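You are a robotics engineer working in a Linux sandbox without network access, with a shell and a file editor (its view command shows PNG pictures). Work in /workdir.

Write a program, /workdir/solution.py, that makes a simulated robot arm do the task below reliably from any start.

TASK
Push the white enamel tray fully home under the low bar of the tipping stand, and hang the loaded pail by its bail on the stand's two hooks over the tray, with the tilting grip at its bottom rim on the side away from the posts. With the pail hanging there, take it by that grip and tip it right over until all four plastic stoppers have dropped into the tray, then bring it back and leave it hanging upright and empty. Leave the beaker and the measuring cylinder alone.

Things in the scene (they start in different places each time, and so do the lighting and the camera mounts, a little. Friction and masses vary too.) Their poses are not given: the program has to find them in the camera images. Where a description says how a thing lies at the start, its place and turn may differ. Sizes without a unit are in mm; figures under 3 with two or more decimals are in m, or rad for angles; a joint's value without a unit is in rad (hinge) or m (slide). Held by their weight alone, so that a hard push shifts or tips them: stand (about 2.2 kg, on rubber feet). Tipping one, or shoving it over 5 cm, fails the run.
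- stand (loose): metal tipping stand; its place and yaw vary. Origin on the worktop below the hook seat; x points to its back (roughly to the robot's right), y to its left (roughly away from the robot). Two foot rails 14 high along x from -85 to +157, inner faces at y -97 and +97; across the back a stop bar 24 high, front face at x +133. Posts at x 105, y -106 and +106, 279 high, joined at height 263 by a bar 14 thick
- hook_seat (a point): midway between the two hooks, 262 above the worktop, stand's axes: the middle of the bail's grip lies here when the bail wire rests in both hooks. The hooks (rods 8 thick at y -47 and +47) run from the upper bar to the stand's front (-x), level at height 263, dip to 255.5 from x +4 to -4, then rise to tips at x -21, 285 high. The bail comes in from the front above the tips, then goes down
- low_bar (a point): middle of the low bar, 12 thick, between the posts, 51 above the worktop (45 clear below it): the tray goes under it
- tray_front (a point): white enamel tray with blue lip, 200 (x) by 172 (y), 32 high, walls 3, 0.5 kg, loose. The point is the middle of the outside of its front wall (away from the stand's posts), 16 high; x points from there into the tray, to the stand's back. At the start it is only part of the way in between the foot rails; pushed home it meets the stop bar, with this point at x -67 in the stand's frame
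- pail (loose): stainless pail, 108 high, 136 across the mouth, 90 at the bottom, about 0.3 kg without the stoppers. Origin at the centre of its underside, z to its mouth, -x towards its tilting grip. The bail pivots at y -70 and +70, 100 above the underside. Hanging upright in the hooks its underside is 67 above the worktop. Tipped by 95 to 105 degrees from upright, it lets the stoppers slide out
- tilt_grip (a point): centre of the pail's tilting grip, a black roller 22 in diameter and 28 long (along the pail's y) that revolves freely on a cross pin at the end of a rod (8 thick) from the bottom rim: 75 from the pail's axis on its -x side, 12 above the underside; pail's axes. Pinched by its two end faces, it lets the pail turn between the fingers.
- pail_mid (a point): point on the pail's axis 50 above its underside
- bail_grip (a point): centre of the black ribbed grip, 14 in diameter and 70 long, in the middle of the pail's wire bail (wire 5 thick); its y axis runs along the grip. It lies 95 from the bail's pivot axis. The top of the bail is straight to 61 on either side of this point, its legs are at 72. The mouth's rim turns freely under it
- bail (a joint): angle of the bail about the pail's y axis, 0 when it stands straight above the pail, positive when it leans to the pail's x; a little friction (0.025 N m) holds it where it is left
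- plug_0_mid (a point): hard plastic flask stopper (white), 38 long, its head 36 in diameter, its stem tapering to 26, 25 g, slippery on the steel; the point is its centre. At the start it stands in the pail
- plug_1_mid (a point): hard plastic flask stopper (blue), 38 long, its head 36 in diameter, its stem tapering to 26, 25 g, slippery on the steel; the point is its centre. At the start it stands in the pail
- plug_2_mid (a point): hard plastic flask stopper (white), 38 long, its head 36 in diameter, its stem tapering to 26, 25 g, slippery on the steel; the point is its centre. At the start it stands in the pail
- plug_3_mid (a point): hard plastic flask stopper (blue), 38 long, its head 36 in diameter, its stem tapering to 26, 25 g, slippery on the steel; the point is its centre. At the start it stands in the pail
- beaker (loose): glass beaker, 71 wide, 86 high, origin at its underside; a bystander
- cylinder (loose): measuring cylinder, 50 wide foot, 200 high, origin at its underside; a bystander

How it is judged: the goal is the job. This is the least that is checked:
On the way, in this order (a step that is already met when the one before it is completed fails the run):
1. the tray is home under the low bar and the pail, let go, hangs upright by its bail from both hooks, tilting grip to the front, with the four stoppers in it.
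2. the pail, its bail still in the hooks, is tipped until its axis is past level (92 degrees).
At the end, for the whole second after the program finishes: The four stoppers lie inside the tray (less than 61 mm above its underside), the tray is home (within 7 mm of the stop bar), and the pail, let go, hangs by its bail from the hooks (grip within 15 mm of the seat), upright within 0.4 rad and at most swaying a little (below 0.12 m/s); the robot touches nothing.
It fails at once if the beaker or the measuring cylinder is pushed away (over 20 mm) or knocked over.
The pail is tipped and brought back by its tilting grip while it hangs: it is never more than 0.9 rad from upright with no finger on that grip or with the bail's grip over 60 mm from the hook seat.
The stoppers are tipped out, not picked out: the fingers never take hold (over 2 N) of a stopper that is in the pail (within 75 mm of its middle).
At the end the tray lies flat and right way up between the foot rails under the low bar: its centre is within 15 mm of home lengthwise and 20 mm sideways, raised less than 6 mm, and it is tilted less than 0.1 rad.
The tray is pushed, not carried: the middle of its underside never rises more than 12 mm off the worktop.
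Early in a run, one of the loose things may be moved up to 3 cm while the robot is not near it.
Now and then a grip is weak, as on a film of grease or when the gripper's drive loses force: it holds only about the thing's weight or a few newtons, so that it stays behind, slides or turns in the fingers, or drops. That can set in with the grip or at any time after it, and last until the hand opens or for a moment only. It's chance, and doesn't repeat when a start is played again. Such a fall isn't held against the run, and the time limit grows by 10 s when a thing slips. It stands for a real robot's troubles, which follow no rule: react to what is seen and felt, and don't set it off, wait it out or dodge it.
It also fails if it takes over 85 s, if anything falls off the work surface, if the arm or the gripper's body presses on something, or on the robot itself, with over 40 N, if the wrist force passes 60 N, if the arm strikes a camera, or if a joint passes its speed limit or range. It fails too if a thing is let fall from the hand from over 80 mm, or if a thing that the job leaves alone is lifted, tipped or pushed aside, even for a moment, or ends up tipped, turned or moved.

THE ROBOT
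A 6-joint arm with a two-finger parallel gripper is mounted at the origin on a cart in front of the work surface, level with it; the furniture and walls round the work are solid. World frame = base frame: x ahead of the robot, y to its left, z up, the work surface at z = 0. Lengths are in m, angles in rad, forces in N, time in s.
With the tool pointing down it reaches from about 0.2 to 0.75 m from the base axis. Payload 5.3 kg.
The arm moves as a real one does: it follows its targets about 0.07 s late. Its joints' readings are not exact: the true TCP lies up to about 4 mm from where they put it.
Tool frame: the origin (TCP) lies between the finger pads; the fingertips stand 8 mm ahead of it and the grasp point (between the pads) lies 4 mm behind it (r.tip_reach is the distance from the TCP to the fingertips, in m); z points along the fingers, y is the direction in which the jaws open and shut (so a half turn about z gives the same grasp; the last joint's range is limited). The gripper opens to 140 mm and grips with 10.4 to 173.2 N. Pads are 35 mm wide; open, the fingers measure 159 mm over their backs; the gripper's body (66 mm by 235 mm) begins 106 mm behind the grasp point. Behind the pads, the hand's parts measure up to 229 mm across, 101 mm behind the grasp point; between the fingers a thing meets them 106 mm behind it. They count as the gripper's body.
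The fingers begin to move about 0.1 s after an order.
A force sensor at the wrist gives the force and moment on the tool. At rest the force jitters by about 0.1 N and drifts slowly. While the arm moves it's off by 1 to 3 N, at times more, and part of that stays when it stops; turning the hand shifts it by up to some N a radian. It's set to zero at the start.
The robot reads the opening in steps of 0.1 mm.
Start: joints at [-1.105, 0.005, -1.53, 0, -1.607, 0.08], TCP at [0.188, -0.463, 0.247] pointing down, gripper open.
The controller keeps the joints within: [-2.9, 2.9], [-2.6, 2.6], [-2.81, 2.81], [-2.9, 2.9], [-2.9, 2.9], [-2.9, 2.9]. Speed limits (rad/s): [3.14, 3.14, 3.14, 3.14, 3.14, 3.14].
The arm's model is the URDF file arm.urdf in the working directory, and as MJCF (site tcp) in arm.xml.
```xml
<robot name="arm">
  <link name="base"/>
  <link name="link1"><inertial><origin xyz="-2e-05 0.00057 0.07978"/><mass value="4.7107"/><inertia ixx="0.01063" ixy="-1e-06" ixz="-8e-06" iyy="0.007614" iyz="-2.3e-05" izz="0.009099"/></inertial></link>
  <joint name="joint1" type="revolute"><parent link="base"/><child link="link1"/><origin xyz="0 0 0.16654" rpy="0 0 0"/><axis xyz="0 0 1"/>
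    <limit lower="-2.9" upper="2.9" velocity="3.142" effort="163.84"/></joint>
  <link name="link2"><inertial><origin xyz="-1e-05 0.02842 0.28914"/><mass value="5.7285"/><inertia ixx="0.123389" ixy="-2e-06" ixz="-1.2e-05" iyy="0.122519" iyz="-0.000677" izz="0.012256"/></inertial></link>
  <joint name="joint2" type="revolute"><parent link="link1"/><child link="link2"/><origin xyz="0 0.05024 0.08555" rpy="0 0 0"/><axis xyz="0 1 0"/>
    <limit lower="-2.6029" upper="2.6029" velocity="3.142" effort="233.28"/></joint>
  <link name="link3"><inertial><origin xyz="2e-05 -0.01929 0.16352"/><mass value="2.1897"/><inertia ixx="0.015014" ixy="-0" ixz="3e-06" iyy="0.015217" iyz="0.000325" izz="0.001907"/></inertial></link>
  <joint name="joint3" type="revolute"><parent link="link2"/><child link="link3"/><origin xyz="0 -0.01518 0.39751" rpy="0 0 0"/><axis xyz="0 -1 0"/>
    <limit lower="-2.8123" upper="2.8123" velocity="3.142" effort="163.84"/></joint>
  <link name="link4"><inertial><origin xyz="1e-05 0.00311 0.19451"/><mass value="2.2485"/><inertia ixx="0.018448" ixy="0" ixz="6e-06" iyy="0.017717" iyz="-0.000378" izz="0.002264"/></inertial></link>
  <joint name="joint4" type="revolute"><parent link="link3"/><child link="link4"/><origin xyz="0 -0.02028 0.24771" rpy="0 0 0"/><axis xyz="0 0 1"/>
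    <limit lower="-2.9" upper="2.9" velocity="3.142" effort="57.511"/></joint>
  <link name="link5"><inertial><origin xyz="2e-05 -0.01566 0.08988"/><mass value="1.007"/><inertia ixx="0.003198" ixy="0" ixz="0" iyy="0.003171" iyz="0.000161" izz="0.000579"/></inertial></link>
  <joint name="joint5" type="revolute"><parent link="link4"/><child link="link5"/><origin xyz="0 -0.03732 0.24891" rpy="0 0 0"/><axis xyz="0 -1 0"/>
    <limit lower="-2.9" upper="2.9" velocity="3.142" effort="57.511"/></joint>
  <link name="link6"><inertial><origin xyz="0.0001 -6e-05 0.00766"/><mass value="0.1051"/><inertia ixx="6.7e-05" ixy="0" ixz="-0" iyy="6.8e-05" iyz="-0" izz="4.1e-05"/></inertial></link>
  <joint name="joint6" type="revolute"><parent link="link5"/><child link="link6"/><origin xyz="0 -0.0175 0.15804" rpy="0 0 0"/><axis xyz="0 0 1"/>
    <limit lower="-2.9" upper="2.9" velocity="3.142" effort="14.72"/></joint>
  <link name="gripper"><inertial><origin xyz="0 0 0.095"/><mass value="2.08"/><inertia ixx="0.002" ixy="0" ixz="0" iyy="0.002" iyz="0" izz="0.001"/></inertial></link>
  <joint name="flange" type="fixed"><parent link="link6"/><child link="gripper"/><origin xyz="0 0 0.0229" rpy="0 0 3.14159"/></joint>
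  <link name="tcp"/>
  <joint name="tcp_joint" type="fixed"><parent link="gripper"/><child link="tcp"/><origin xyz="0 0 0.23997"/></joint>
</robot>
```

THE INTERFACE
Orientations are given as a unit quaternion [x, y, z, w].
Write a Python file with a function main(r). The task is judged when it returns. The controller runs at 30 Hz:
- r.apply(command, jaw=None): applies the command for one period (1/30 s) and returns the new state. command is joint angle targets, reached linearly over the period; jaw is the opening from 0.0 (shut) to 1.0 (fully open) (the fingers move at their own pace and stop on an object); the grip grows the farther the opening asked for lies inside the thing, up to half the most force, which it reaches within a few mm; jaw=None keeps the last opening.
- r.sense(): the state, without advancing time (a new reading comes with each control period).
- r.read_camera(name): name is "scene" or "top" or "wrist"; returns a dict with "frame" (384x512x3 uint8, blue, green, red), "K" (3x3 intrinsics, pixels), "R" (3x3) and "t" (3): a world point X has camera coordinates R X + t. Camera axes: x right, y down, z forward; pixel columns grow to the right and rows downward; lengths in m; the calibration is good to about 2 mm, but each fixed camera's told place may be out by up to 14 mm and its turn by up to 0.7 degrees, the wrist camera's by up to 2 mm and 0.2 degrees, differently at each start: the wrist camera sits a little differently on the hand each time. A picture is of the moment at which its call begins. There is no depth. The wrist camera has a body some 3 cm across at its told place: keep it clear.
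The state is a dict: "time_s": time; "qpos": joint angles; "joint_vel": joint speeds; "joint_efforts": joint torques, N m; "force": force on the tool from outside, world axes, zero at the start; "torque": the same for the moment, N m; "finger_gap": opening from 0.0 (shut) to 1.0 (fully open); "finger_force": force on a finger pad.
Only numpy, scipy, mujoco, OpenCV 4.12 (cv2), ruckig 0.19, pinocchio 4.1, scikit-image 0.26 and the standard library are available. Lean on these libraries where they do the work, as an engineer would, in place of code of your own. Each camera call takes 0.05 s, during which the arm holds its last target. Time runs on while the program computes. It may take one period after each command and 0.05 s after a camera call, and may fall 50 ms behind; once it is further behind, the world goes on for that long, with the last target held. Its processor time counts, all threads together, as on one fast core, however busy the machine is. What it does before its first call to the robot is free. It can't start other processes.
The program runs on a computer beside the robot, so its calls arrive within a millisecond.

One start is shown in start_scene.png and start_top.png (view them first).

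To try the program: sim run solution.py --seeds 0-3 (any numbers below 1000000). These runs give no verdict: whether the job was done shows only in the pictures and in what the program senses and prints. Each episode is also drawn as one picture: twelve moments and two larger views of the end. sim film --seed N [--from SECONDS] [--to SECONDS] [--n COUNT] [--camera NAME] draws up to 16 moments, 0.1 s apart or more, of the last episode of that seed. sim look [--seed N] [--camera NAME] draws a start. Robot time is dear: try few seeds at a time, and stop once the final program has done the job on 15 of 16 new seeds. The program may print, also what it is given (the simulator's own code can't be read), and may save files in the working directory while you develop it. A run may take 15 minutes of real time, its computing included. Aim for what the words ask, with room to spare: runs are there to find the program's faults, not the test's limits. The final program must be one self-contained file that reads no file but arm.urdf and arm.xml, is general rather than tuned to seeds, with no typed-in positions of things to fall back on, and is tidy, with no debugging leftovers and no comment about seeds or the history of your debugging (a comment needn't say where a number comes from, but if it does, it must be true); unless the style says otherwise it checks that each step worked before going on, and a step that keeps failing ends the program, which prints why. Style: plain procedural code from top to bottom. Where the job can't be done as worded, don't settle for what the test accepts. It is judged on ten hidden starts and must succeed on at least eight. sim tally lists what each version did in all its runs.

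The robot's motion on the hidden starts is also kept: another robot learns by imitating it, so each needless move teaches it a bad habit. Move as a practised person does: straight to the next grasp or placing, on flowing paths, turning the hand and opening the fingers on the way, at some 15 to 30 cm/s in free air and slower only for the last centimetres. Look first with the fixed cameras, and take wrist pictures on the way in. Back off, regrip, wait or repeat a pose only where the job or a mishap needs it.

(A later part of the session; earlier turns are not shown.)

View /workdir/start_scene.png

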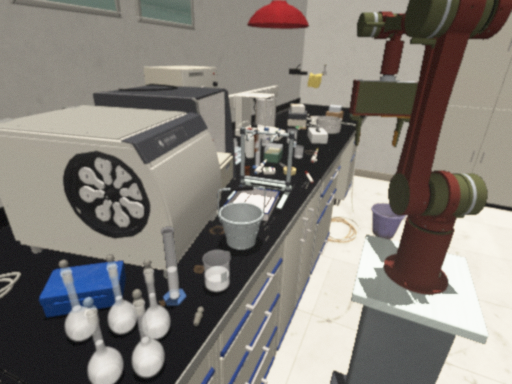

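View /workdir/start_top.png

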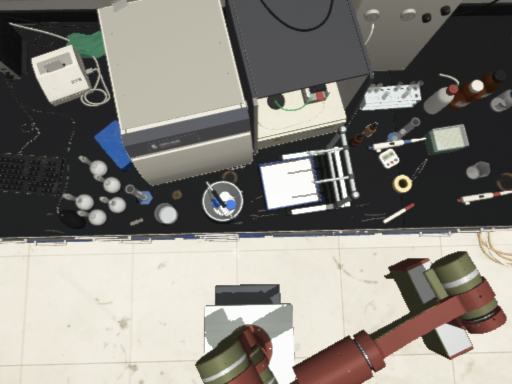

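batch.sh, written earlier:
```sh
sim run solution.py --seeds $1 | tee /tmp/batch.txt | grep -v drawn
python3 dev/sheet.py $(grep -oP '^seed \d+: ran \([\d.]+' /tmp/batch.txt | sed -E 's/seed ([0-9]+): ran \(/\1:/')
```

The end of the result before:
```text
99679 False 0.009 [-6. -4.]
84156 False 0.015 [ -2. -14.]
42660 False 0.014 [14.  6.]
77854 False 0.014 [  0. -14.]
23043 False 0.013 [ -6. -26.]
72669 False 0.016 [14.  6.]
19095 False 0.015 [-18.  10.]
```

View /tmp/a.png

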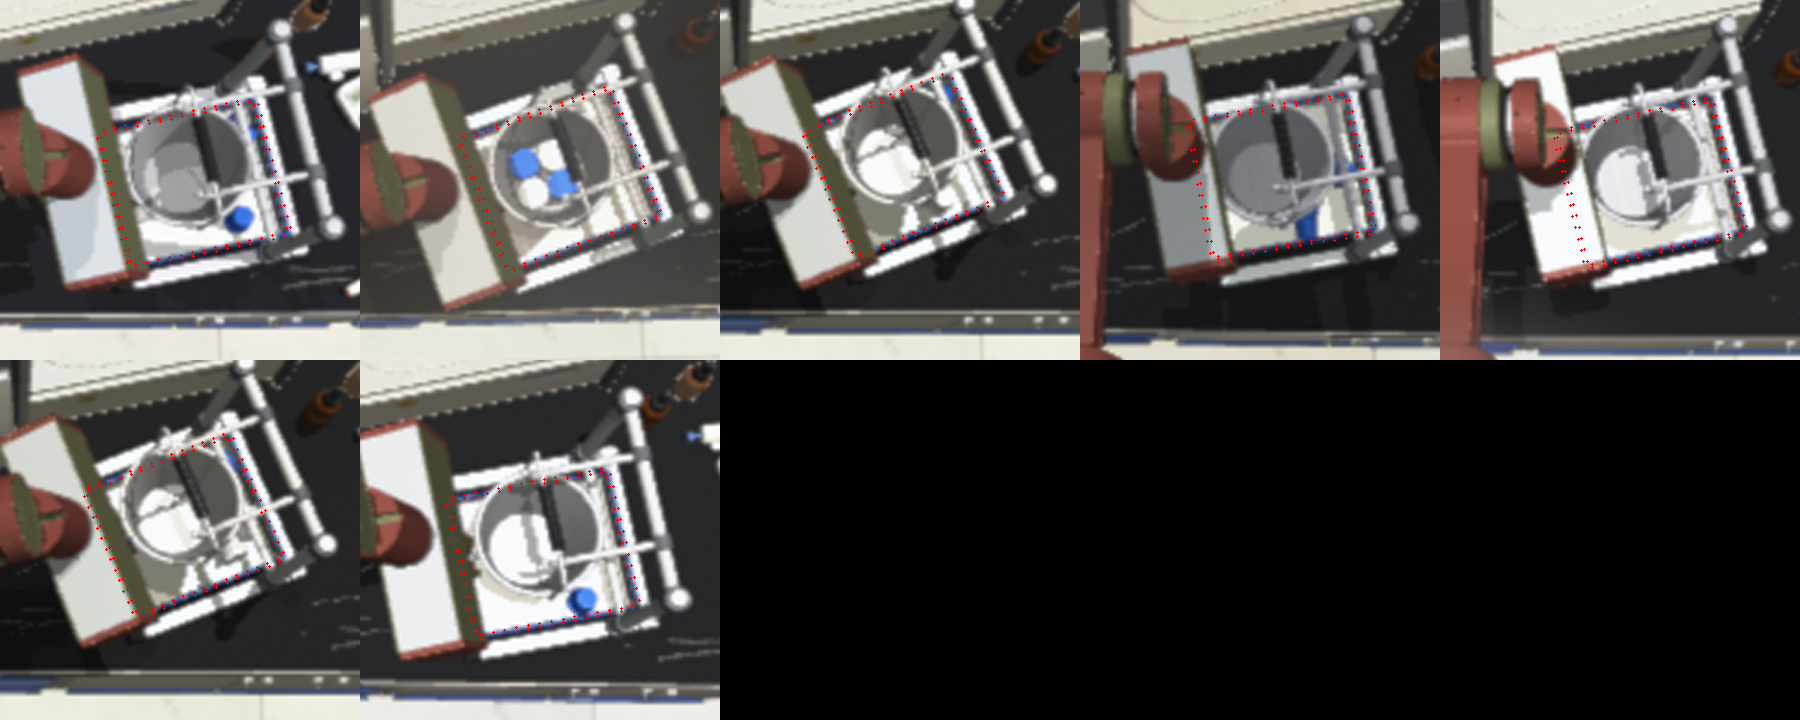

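```bash
cd /workdir && md5sum solution.py && bash dev/batch.sh 2008 && cp /tmp/s.png /tmp/s0.png && bash dev/batch.sh 3000-3003
```

View /tmp/s0.png

View /tmp/s.png

```text
e4c002830c47ea51d4d0b0342c5834ec  solution.py
seed 2008: ran (24.92 s, 0.19 s of it while the program computed)
  peaks (forces smoothed over 0.04 s; joint_speed as a share of its limit): {'wrist_N': 9.64, 'joint_speed': 0.79}
  printed:
    Done: the tray is home and the pail hangs empty.
1 run
seed 3000: ran (26.3 s, 0.17 s of it while the program computed)
  peaks (forces smoothed over 0.04 s; joint_speed as a share of its limit): {'wrist_N': 8.97, 'joint_speed': 0.37}
  printed:
    Done: the tray is home and the pail hangs empty.
seed 3001: ran (24.88 s, 0.18 s of it while the program computed)
  peaks (forces smoothed over 0.04 s; joint_speed as a share of its limit): {'wrist_N': 14.61, 'joint_speed': 0.77}
  printed:
    Done: the tray is home and the pail hangs empty.
seed 3002: ran (25.87 s, 0.17 s of it while the program computed)
  peaks (forces smoothed over 0.04 s; joint_speed as a share of its limit): {'wrist_N': 9.25, 'joint_speed': 0.38}
  printed:
    Done: the tray is home and the pail hangs empty.
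seed 3003: ran (23.93 s, 0.2 s of it while the program computed)
  peaks (forces smoothed over 0.04 s; joint_speed as a share of its limit): {'wrist_N': 9.4, 'joint_speed': 0.77}
  printed:
    Done: the tray is home and the pail hangs empty.
4 run
```

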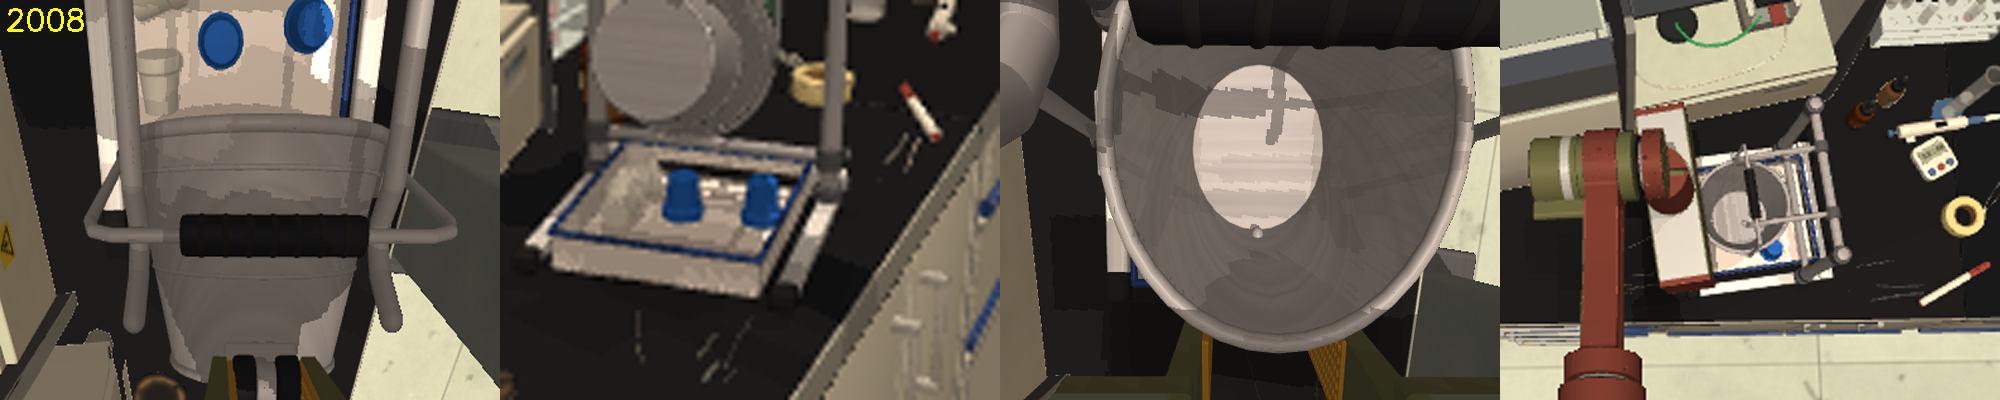

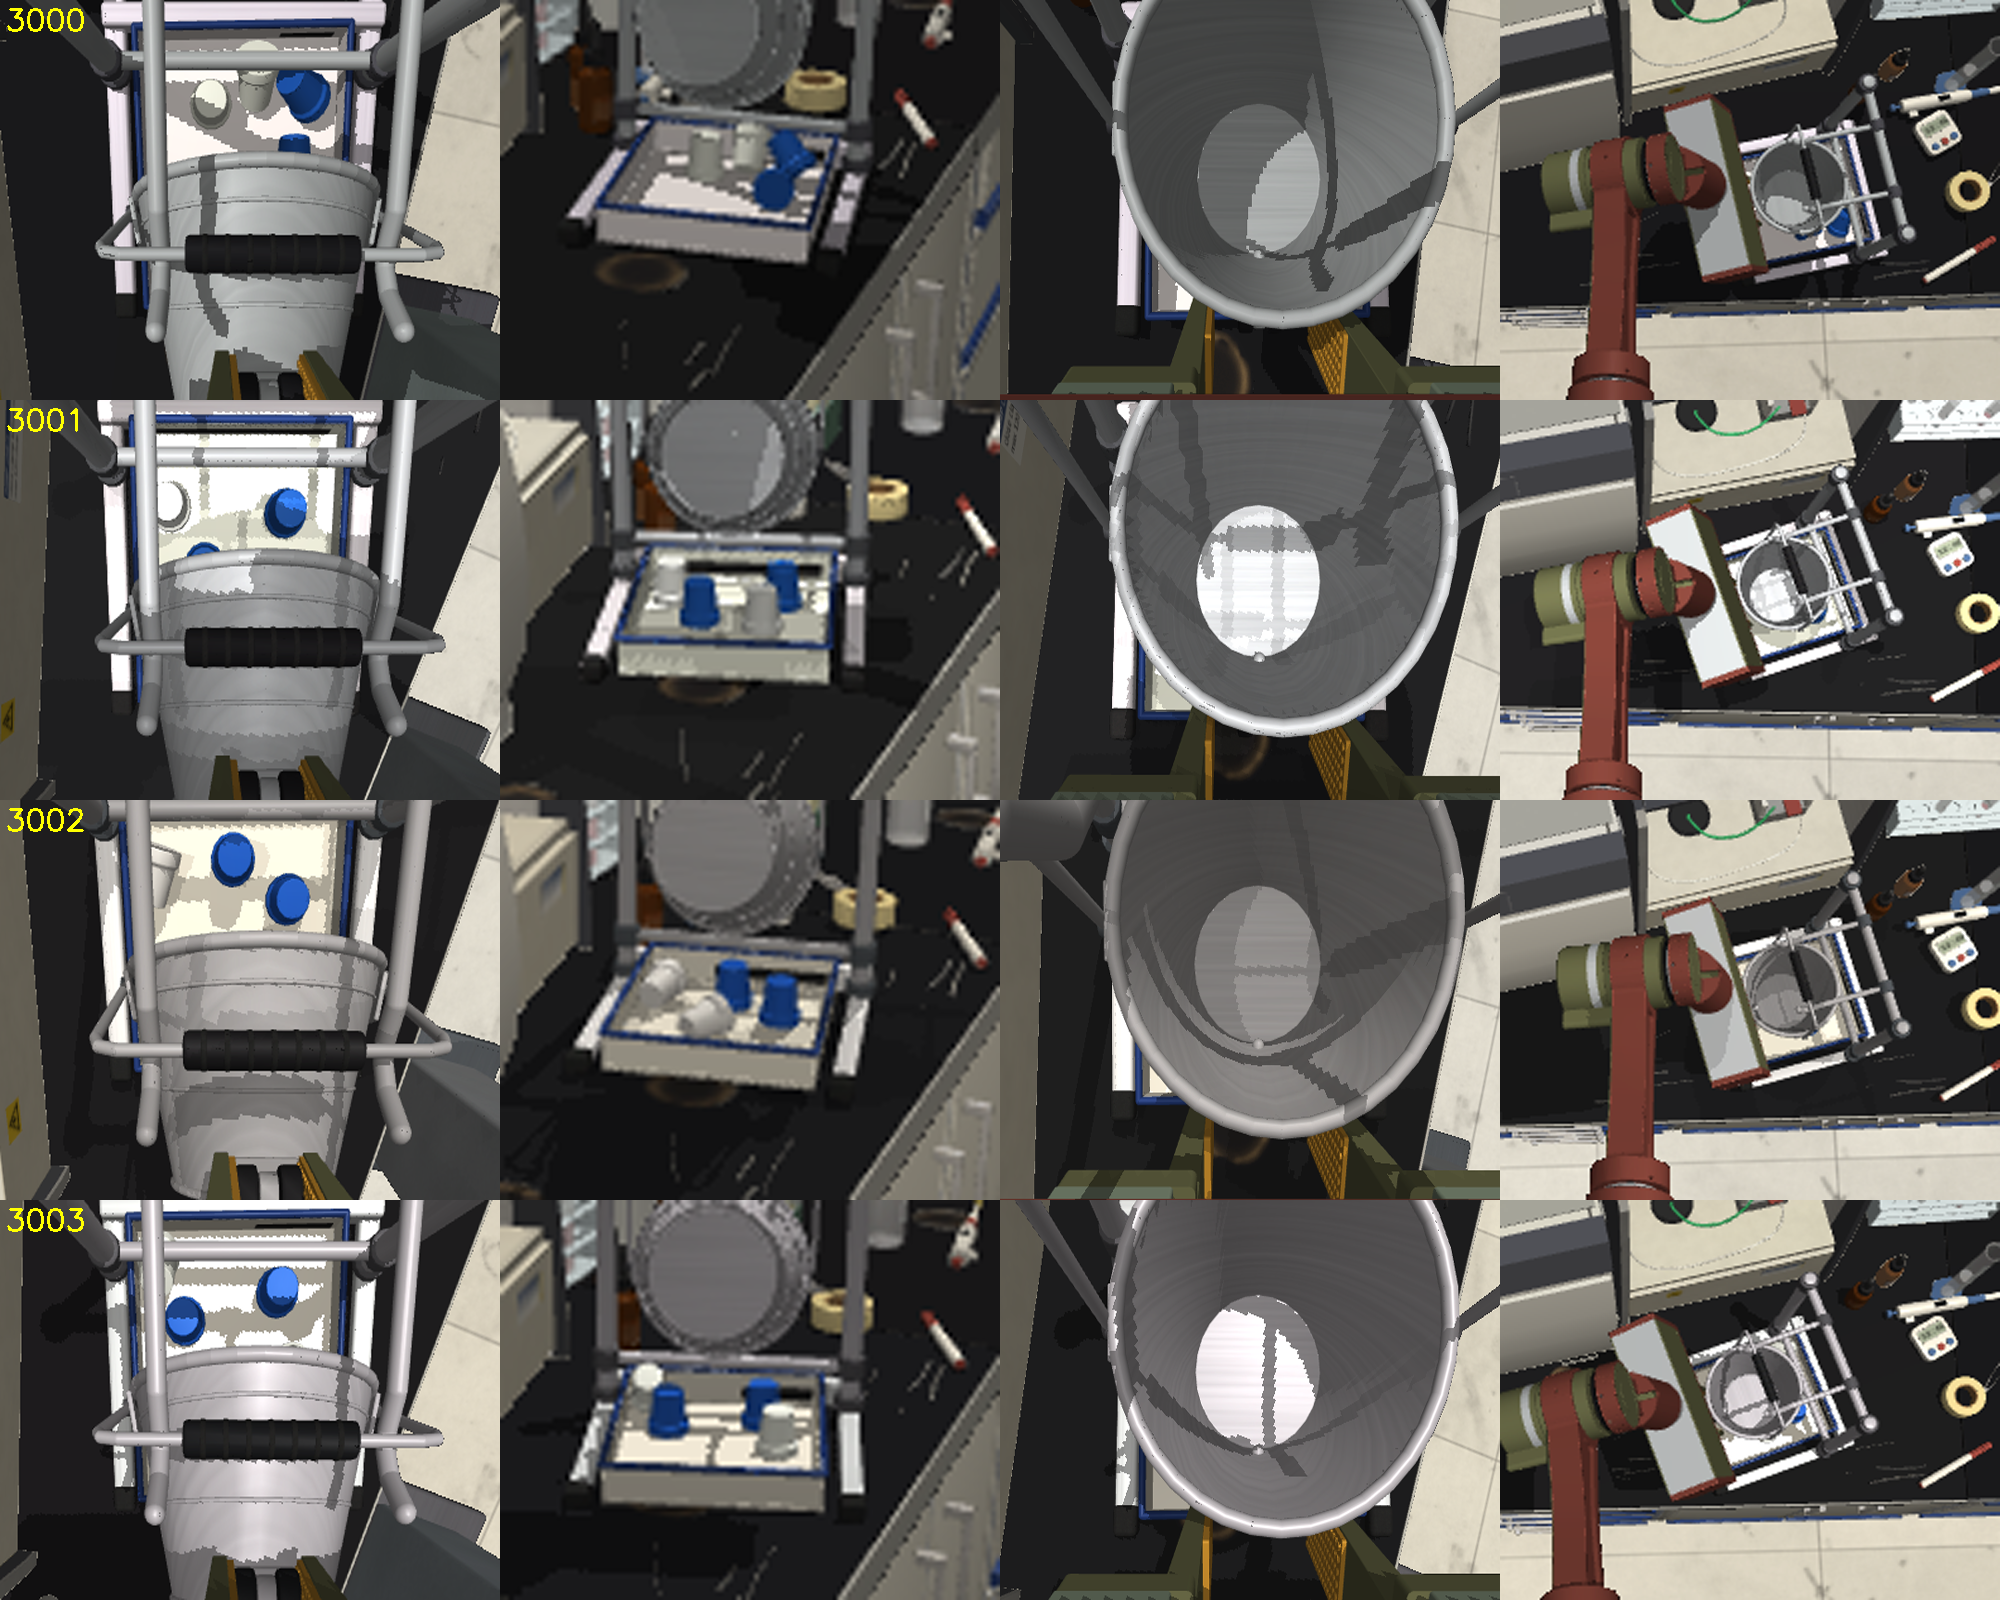

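```bash
cd /workdir && bash dev/batch.sh 3004-3007
```

View /tmp/s.png

```text
seed 3004: ran (26.7 s, 0.13 s of it while the program computed)
  peaks (forces smoothed over 0.04 s; joint_speed as a share of its limit): {'wrist_N': 23.93, 'joint_speed': 0.77}
  printed:
    A machine is in the hand's way; sliding the stand back a little.
    Done: the tray is home and the pail hangs empty.
seed 3005: ran (25.77 s, 0.17 s of it while the program computed)
  peaks (forces smoothed over 0.04 s; joint_speed as a share of its limit): {'wrist_N': 8.78, 'joint_speed': 0.39}
  printed:
    Done: the tray is home and the pail hangs empty.
seed 3006: ran (25.5 s, 0.17 s of it while the program computed)
  peaks (forces smoothed over 0.04 s; joint_speed as a share of its limit): {'wrist_N': 10.57, 'joint_speed': 0.77}
  printed:
    Done: the tray is home and the pail hangs empty.
seed 3007: ran (24.38 s, 0.18 s of it while the program computed)
  peaks (forces smoothed over 0.04 s; joint_speed as a share of its limit): {'wrist_N': 11.18, 'joint_speed': 0.78}
  printed:
    Done: the tray is home and the pail hangs empty.
4 run
```

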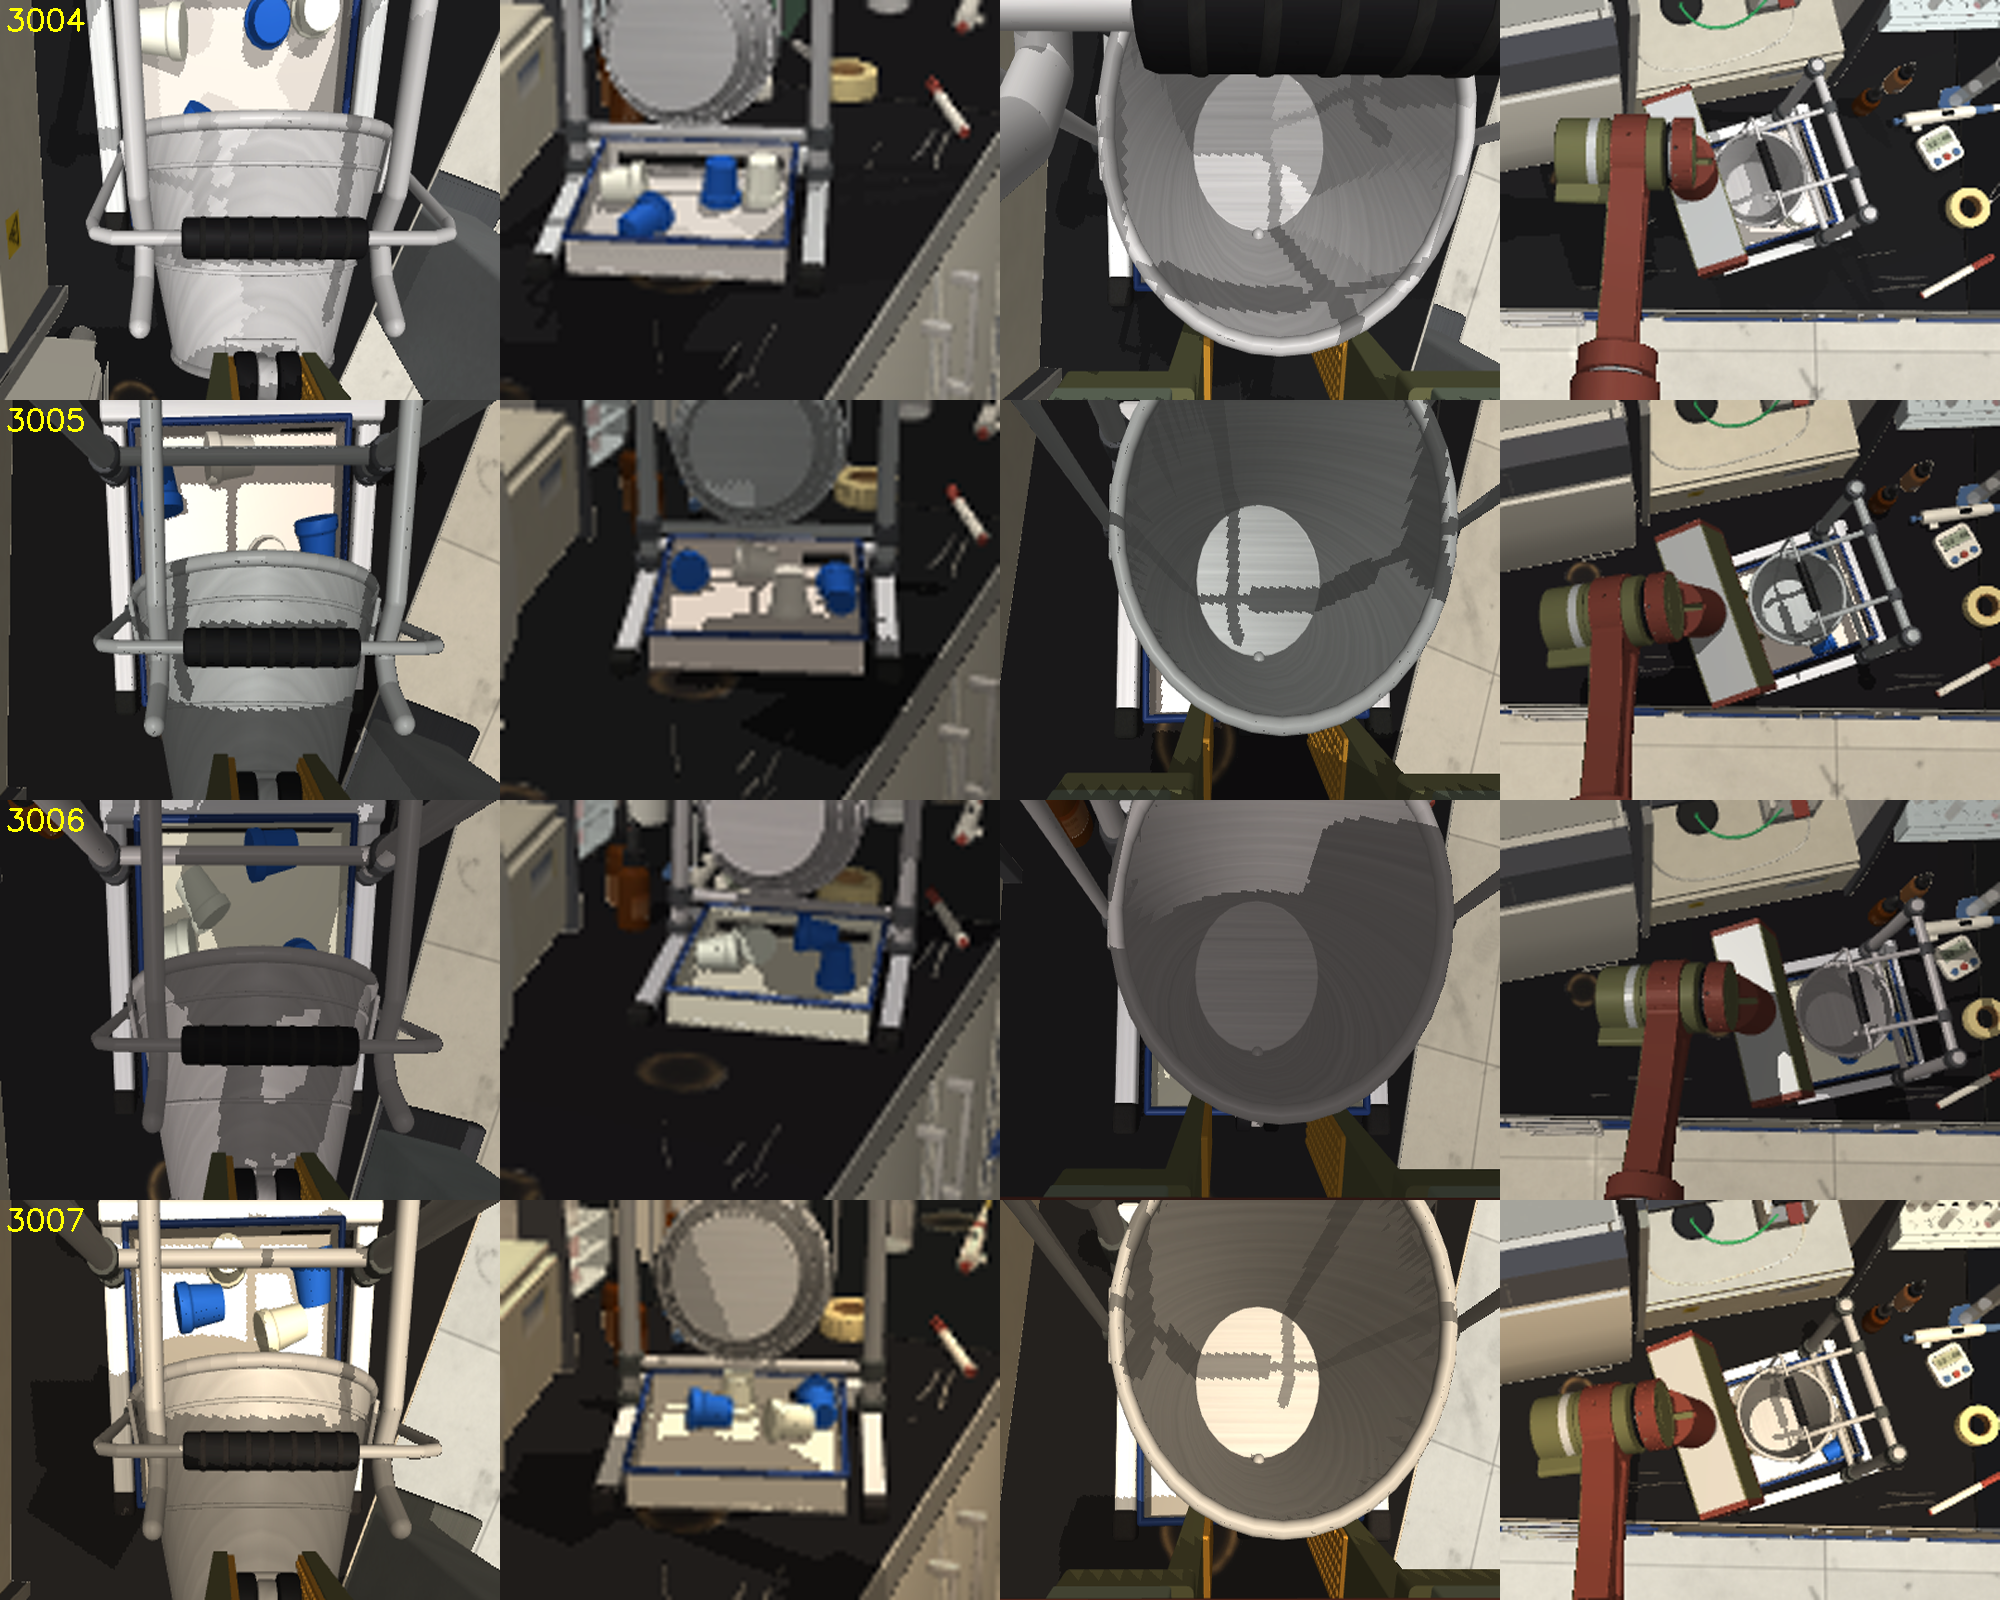

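```bash
cd /workdir && bash dev/batch.sh 3008-3011
```

View /tmp/s.png

```text
seed 3008: ran (25.21 s, 0.14 s of it while the program computed)
  peaks (forces smoothed over 0.04 s; joint_speed as a share of its limit): {'wrist_N': 8.98, 'joint_speed': 0.76}
  printed:
    Done: the tray is home and the pail hangs empty.
seed 3009: ran (25.03 s, 0.13 s of it while the program computed)
  peaks (forces smoothed over 0.04 s; joint_speed as a share of its limit): {'wrist_N': 8.77, 'joint_speed': 0.78}
  printed:
    Done: the tray is home and the pail hangs empty.
seed 3010: ran (24.52 s, 0.32 s of it while the program computed)
  peaks (forces smoothed over 0.04 s; joint_speed as a share of its limit): {'wrist_N': 9.56, 'joint_speed': 0.77}
  printed:
    Done: the tray is home and the pail hangs empty.
seed 3011: ran (28.84 s, 0.17 s of it while the program computed)
  peaks (forces smoothed over 0.04 s; joint_speed as a share of its limit): {'wrist_N': 27.24, 'joint_speed': 0.78}
  printed:
    A machine is in the hand's way; sliding the stand back a little.
    Done: the tray is home and the pail hangs empty.
4 run
```

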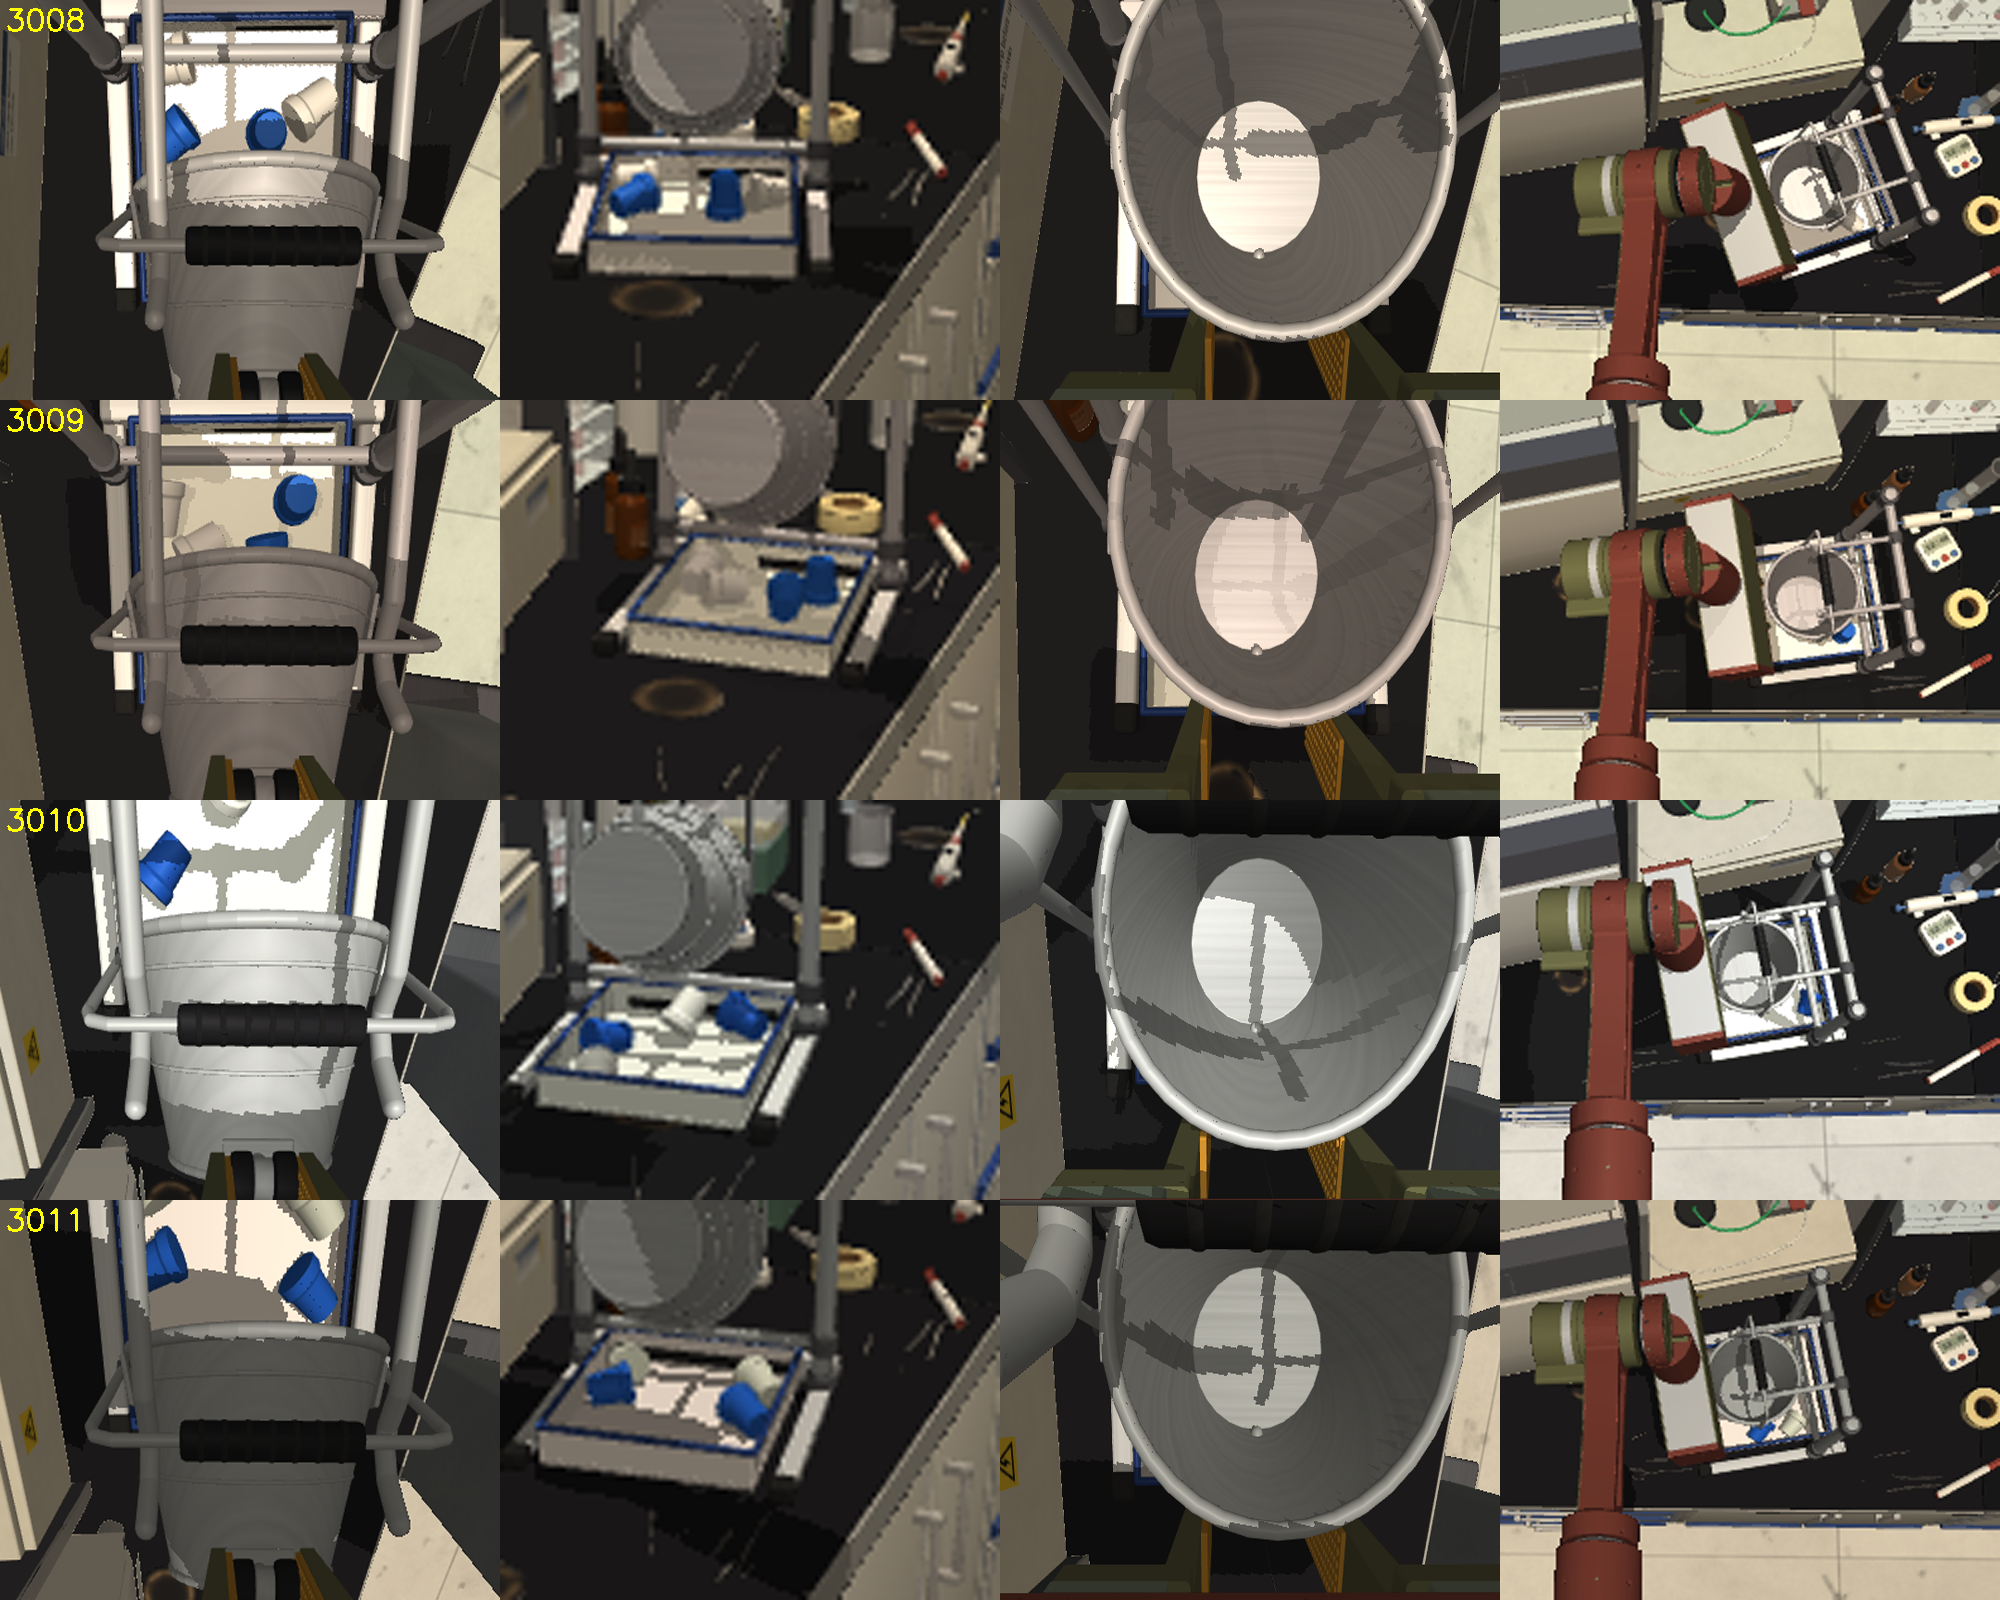

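```bash
cd /workdir && bash dev/batch.sh 3012-3015
```

View /tmp/s.png

```bash
cd /workdir && sim tally | tail -60; md5sum solution.py
```

```text
seed 3012: ran (24.21 s, 0.17 s of it while the program computed)
  peaks (forces smoothed over 0.04 s; joint_speed as a share of its limit): {'wrist_N': 9.61, 'joint_speed': 0.77}
  printed:
    Done: the tray is home and the pail hangs empty.
seed 3013: ran (24.6 s, 0.1 s of it while the program computed)
  peaks (forces smoothed over 0.04 s; joint_speed as a share of its limit): {'wrist_N': 9.46, 'joint_speed': 0.77}
  printed:
    Done: the tray is home and the pail hangs empty.
seed 3014: ran (24.52 s, 0.22 s of it while the program computed)
  peaks (forces smoothed over 0.04 s; joint_speed as a share of its limit): {'wrist_N': 8.27, 'joint_speed': 0.77}
  printed:
    Done: the tray is home and the pail hangs empty.
seed 3015: ran (24.73 s, 0.07 s of it while the program computed)
  peaks (forces smoothed over 0.04 s; joint_speed as a share of its limit): {'wrist_N': 10.93, 'joint_speed': 0.75}
  printed:
    Done: the tray is home and the pail hangs empty.
4 run
```

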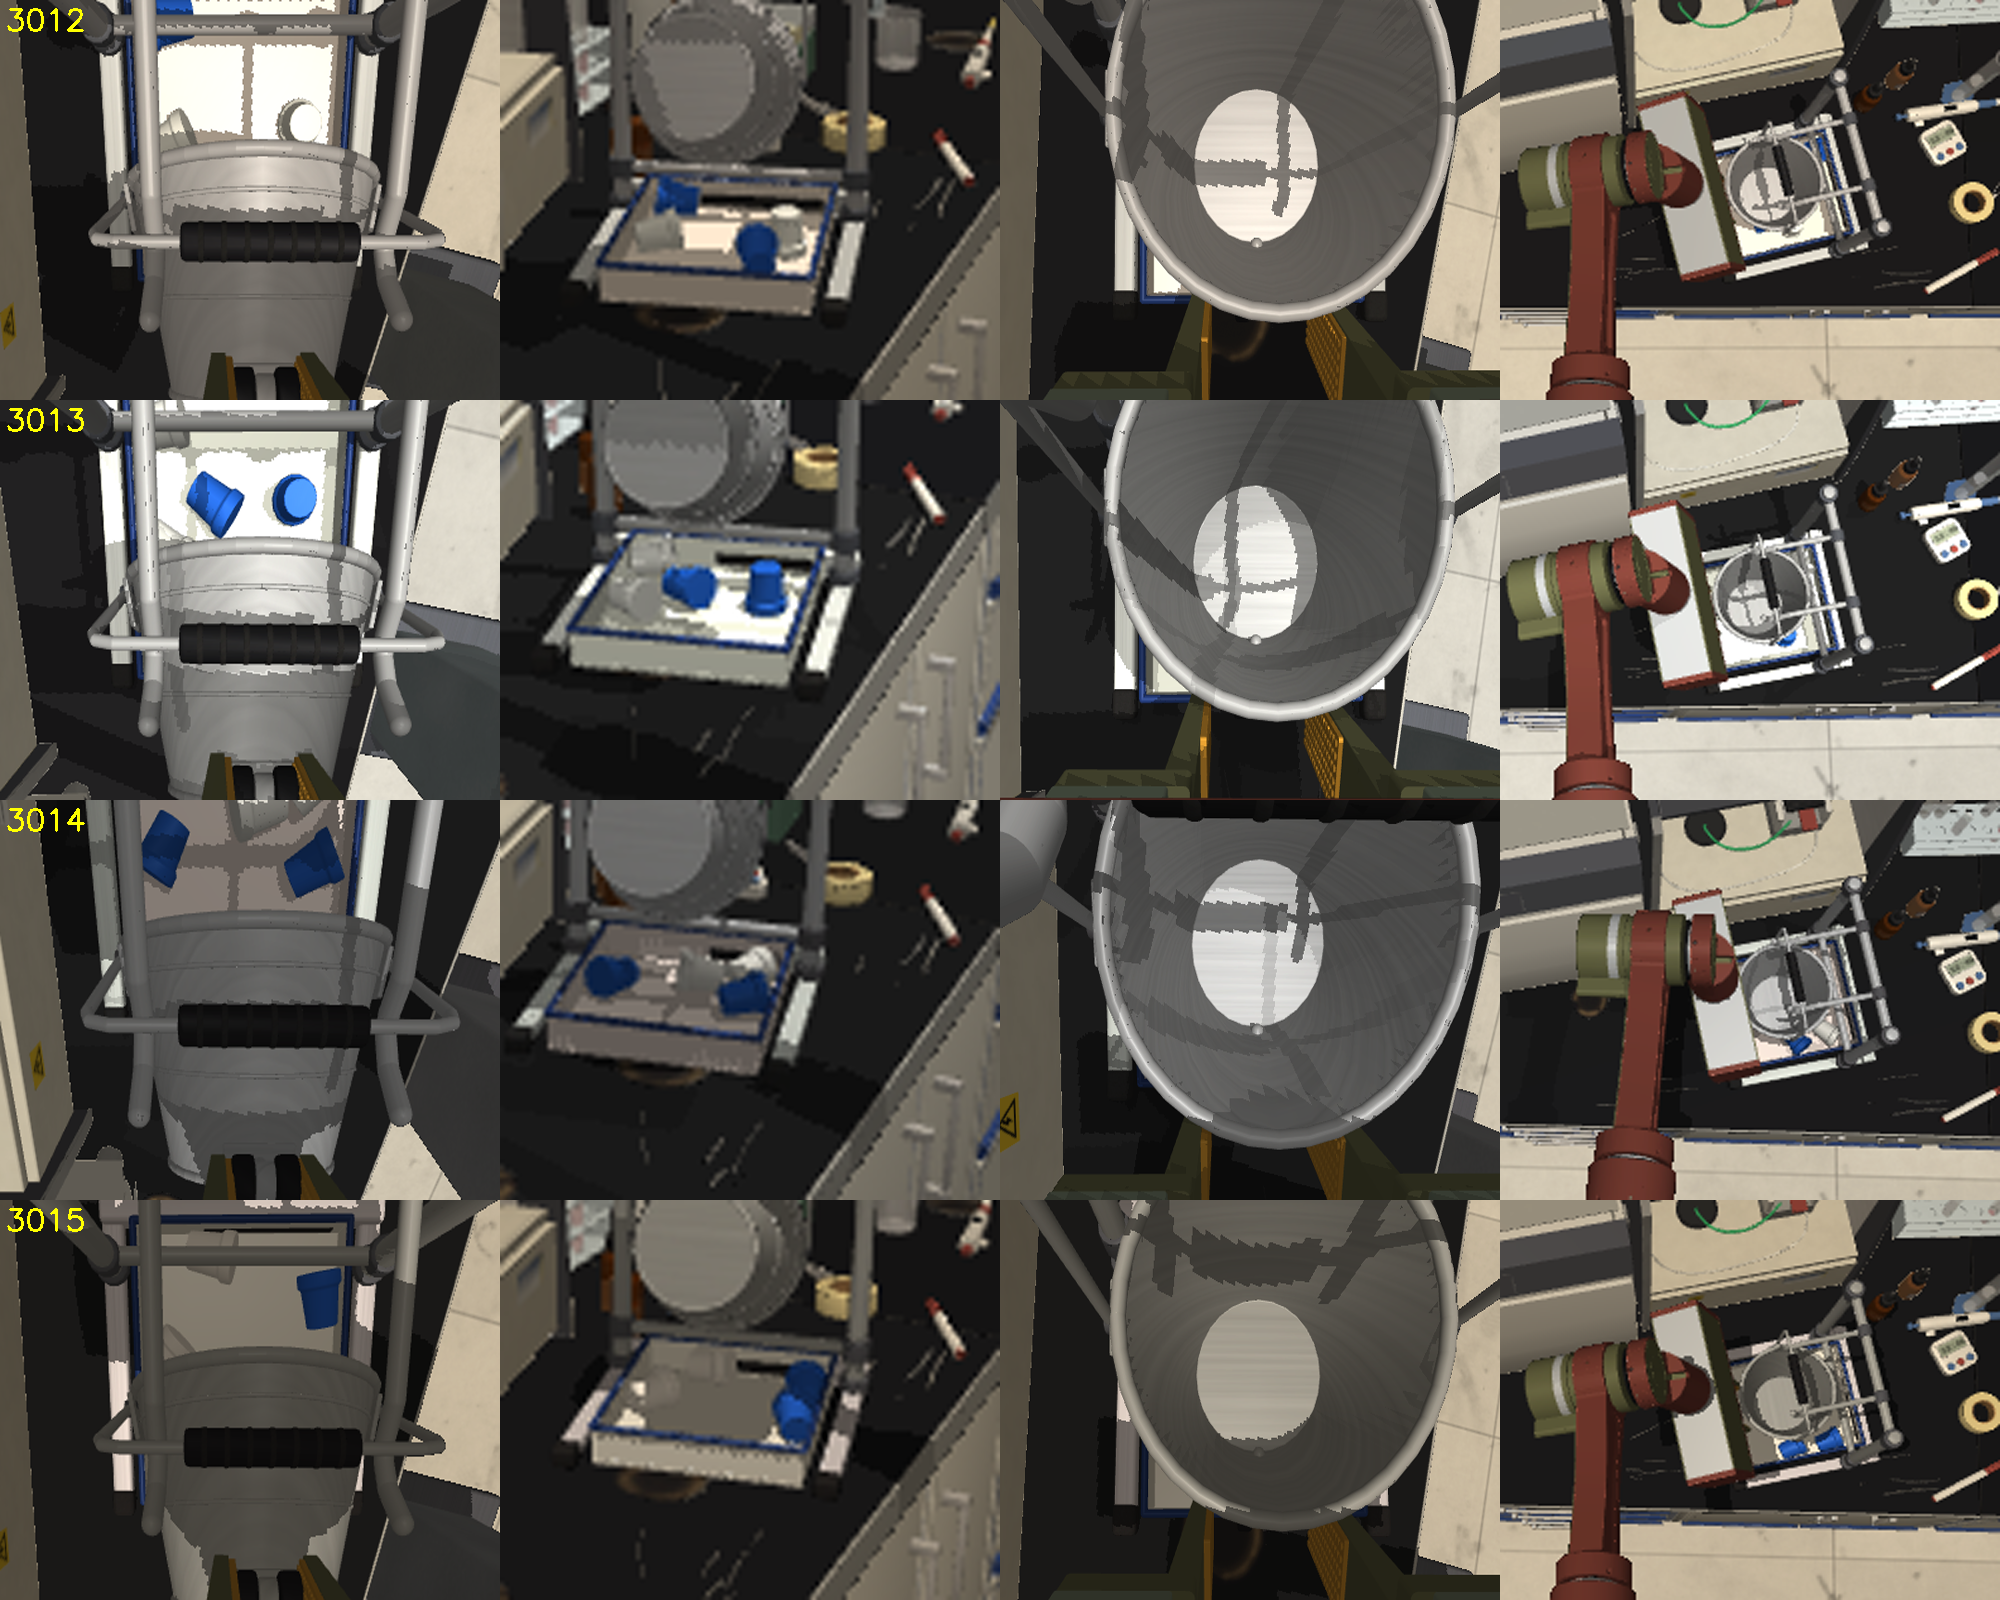

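```text
versions 1-2: 25 runs
version 3, dev/rec.py: 13 runs, on seeds 1-5,111,115,157,172,191; peak wrist force 48 N, highest fall 95 mm, largest shift of a thing to be left alone 0 mm
version 4, dev/rec_short.py: 3 runs, on seeds 6-8; peak wrist force 17 N, highest fall 116 mm, largest shift of a thing to be left alone 0 mm
version 5, dev/probe.py: 1 runs, on seeds 151; peak wrist force 29 N, highest fall 0 mm, largest shift of a thing to be left alone 0 mm
version 6, dev/probe.py: 1 runs, on seeds 151; peak wrist force 5 N, highest fall 0 mm, largest shift of a thing to be left alone 0 mm
version 7, dev/slip_a.py: 1 runs, on seeds 30; peak wrist force 29 N, highest fall 0 mm, largest shift of a thing to be left alone 0 mm
version 8, dev/slip_c.py: 2 runs, on seeds 32,34; peak wrist force 22 N, highest fall 83 mm, largest shift of a thing to be left alone 0 mm
version 9, dev/slip_b.py: 5 runs, on seeds 31; peak wrist force 45 N, highest fall 86 mm, largest shift of a thing to be left alone 0 mm
version 10, dev/slip_d.py: 2 runs, on seeds 33; peak wrist force 23 N, highest fall 135 mm, largest shift of a thing to be left alone 0 mm
version 11, dev/rec.py: 8 runs, on seeds 30,32,115,140,1015,2008,2010; peak wrist force 39 N, highest fall 91 mm, largest shift of a thing to be left alone 0 mm
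version 12, solution.py: 16 runs, on seeds 1000-1015; peak wrist force 41 N, highest fall 121 mm, largest shift of a thing to be left alone 0 mm
version 13, solution.py: 13 runs, on seeds 1015,2000-2011; peak wrist force 25 N, highest fall 101 mm, largest shift of a thing to be left alone 0 mm
version 14, solution.py as it stands: 17 runs, on seeds 2008,3000-3015; peak wrist force 27 N, highest fall 108 mm, largest shift of a thing to be left alone 0 mm
e4c002830c47ea51d4d0b0342c5834ec  solution.py
```

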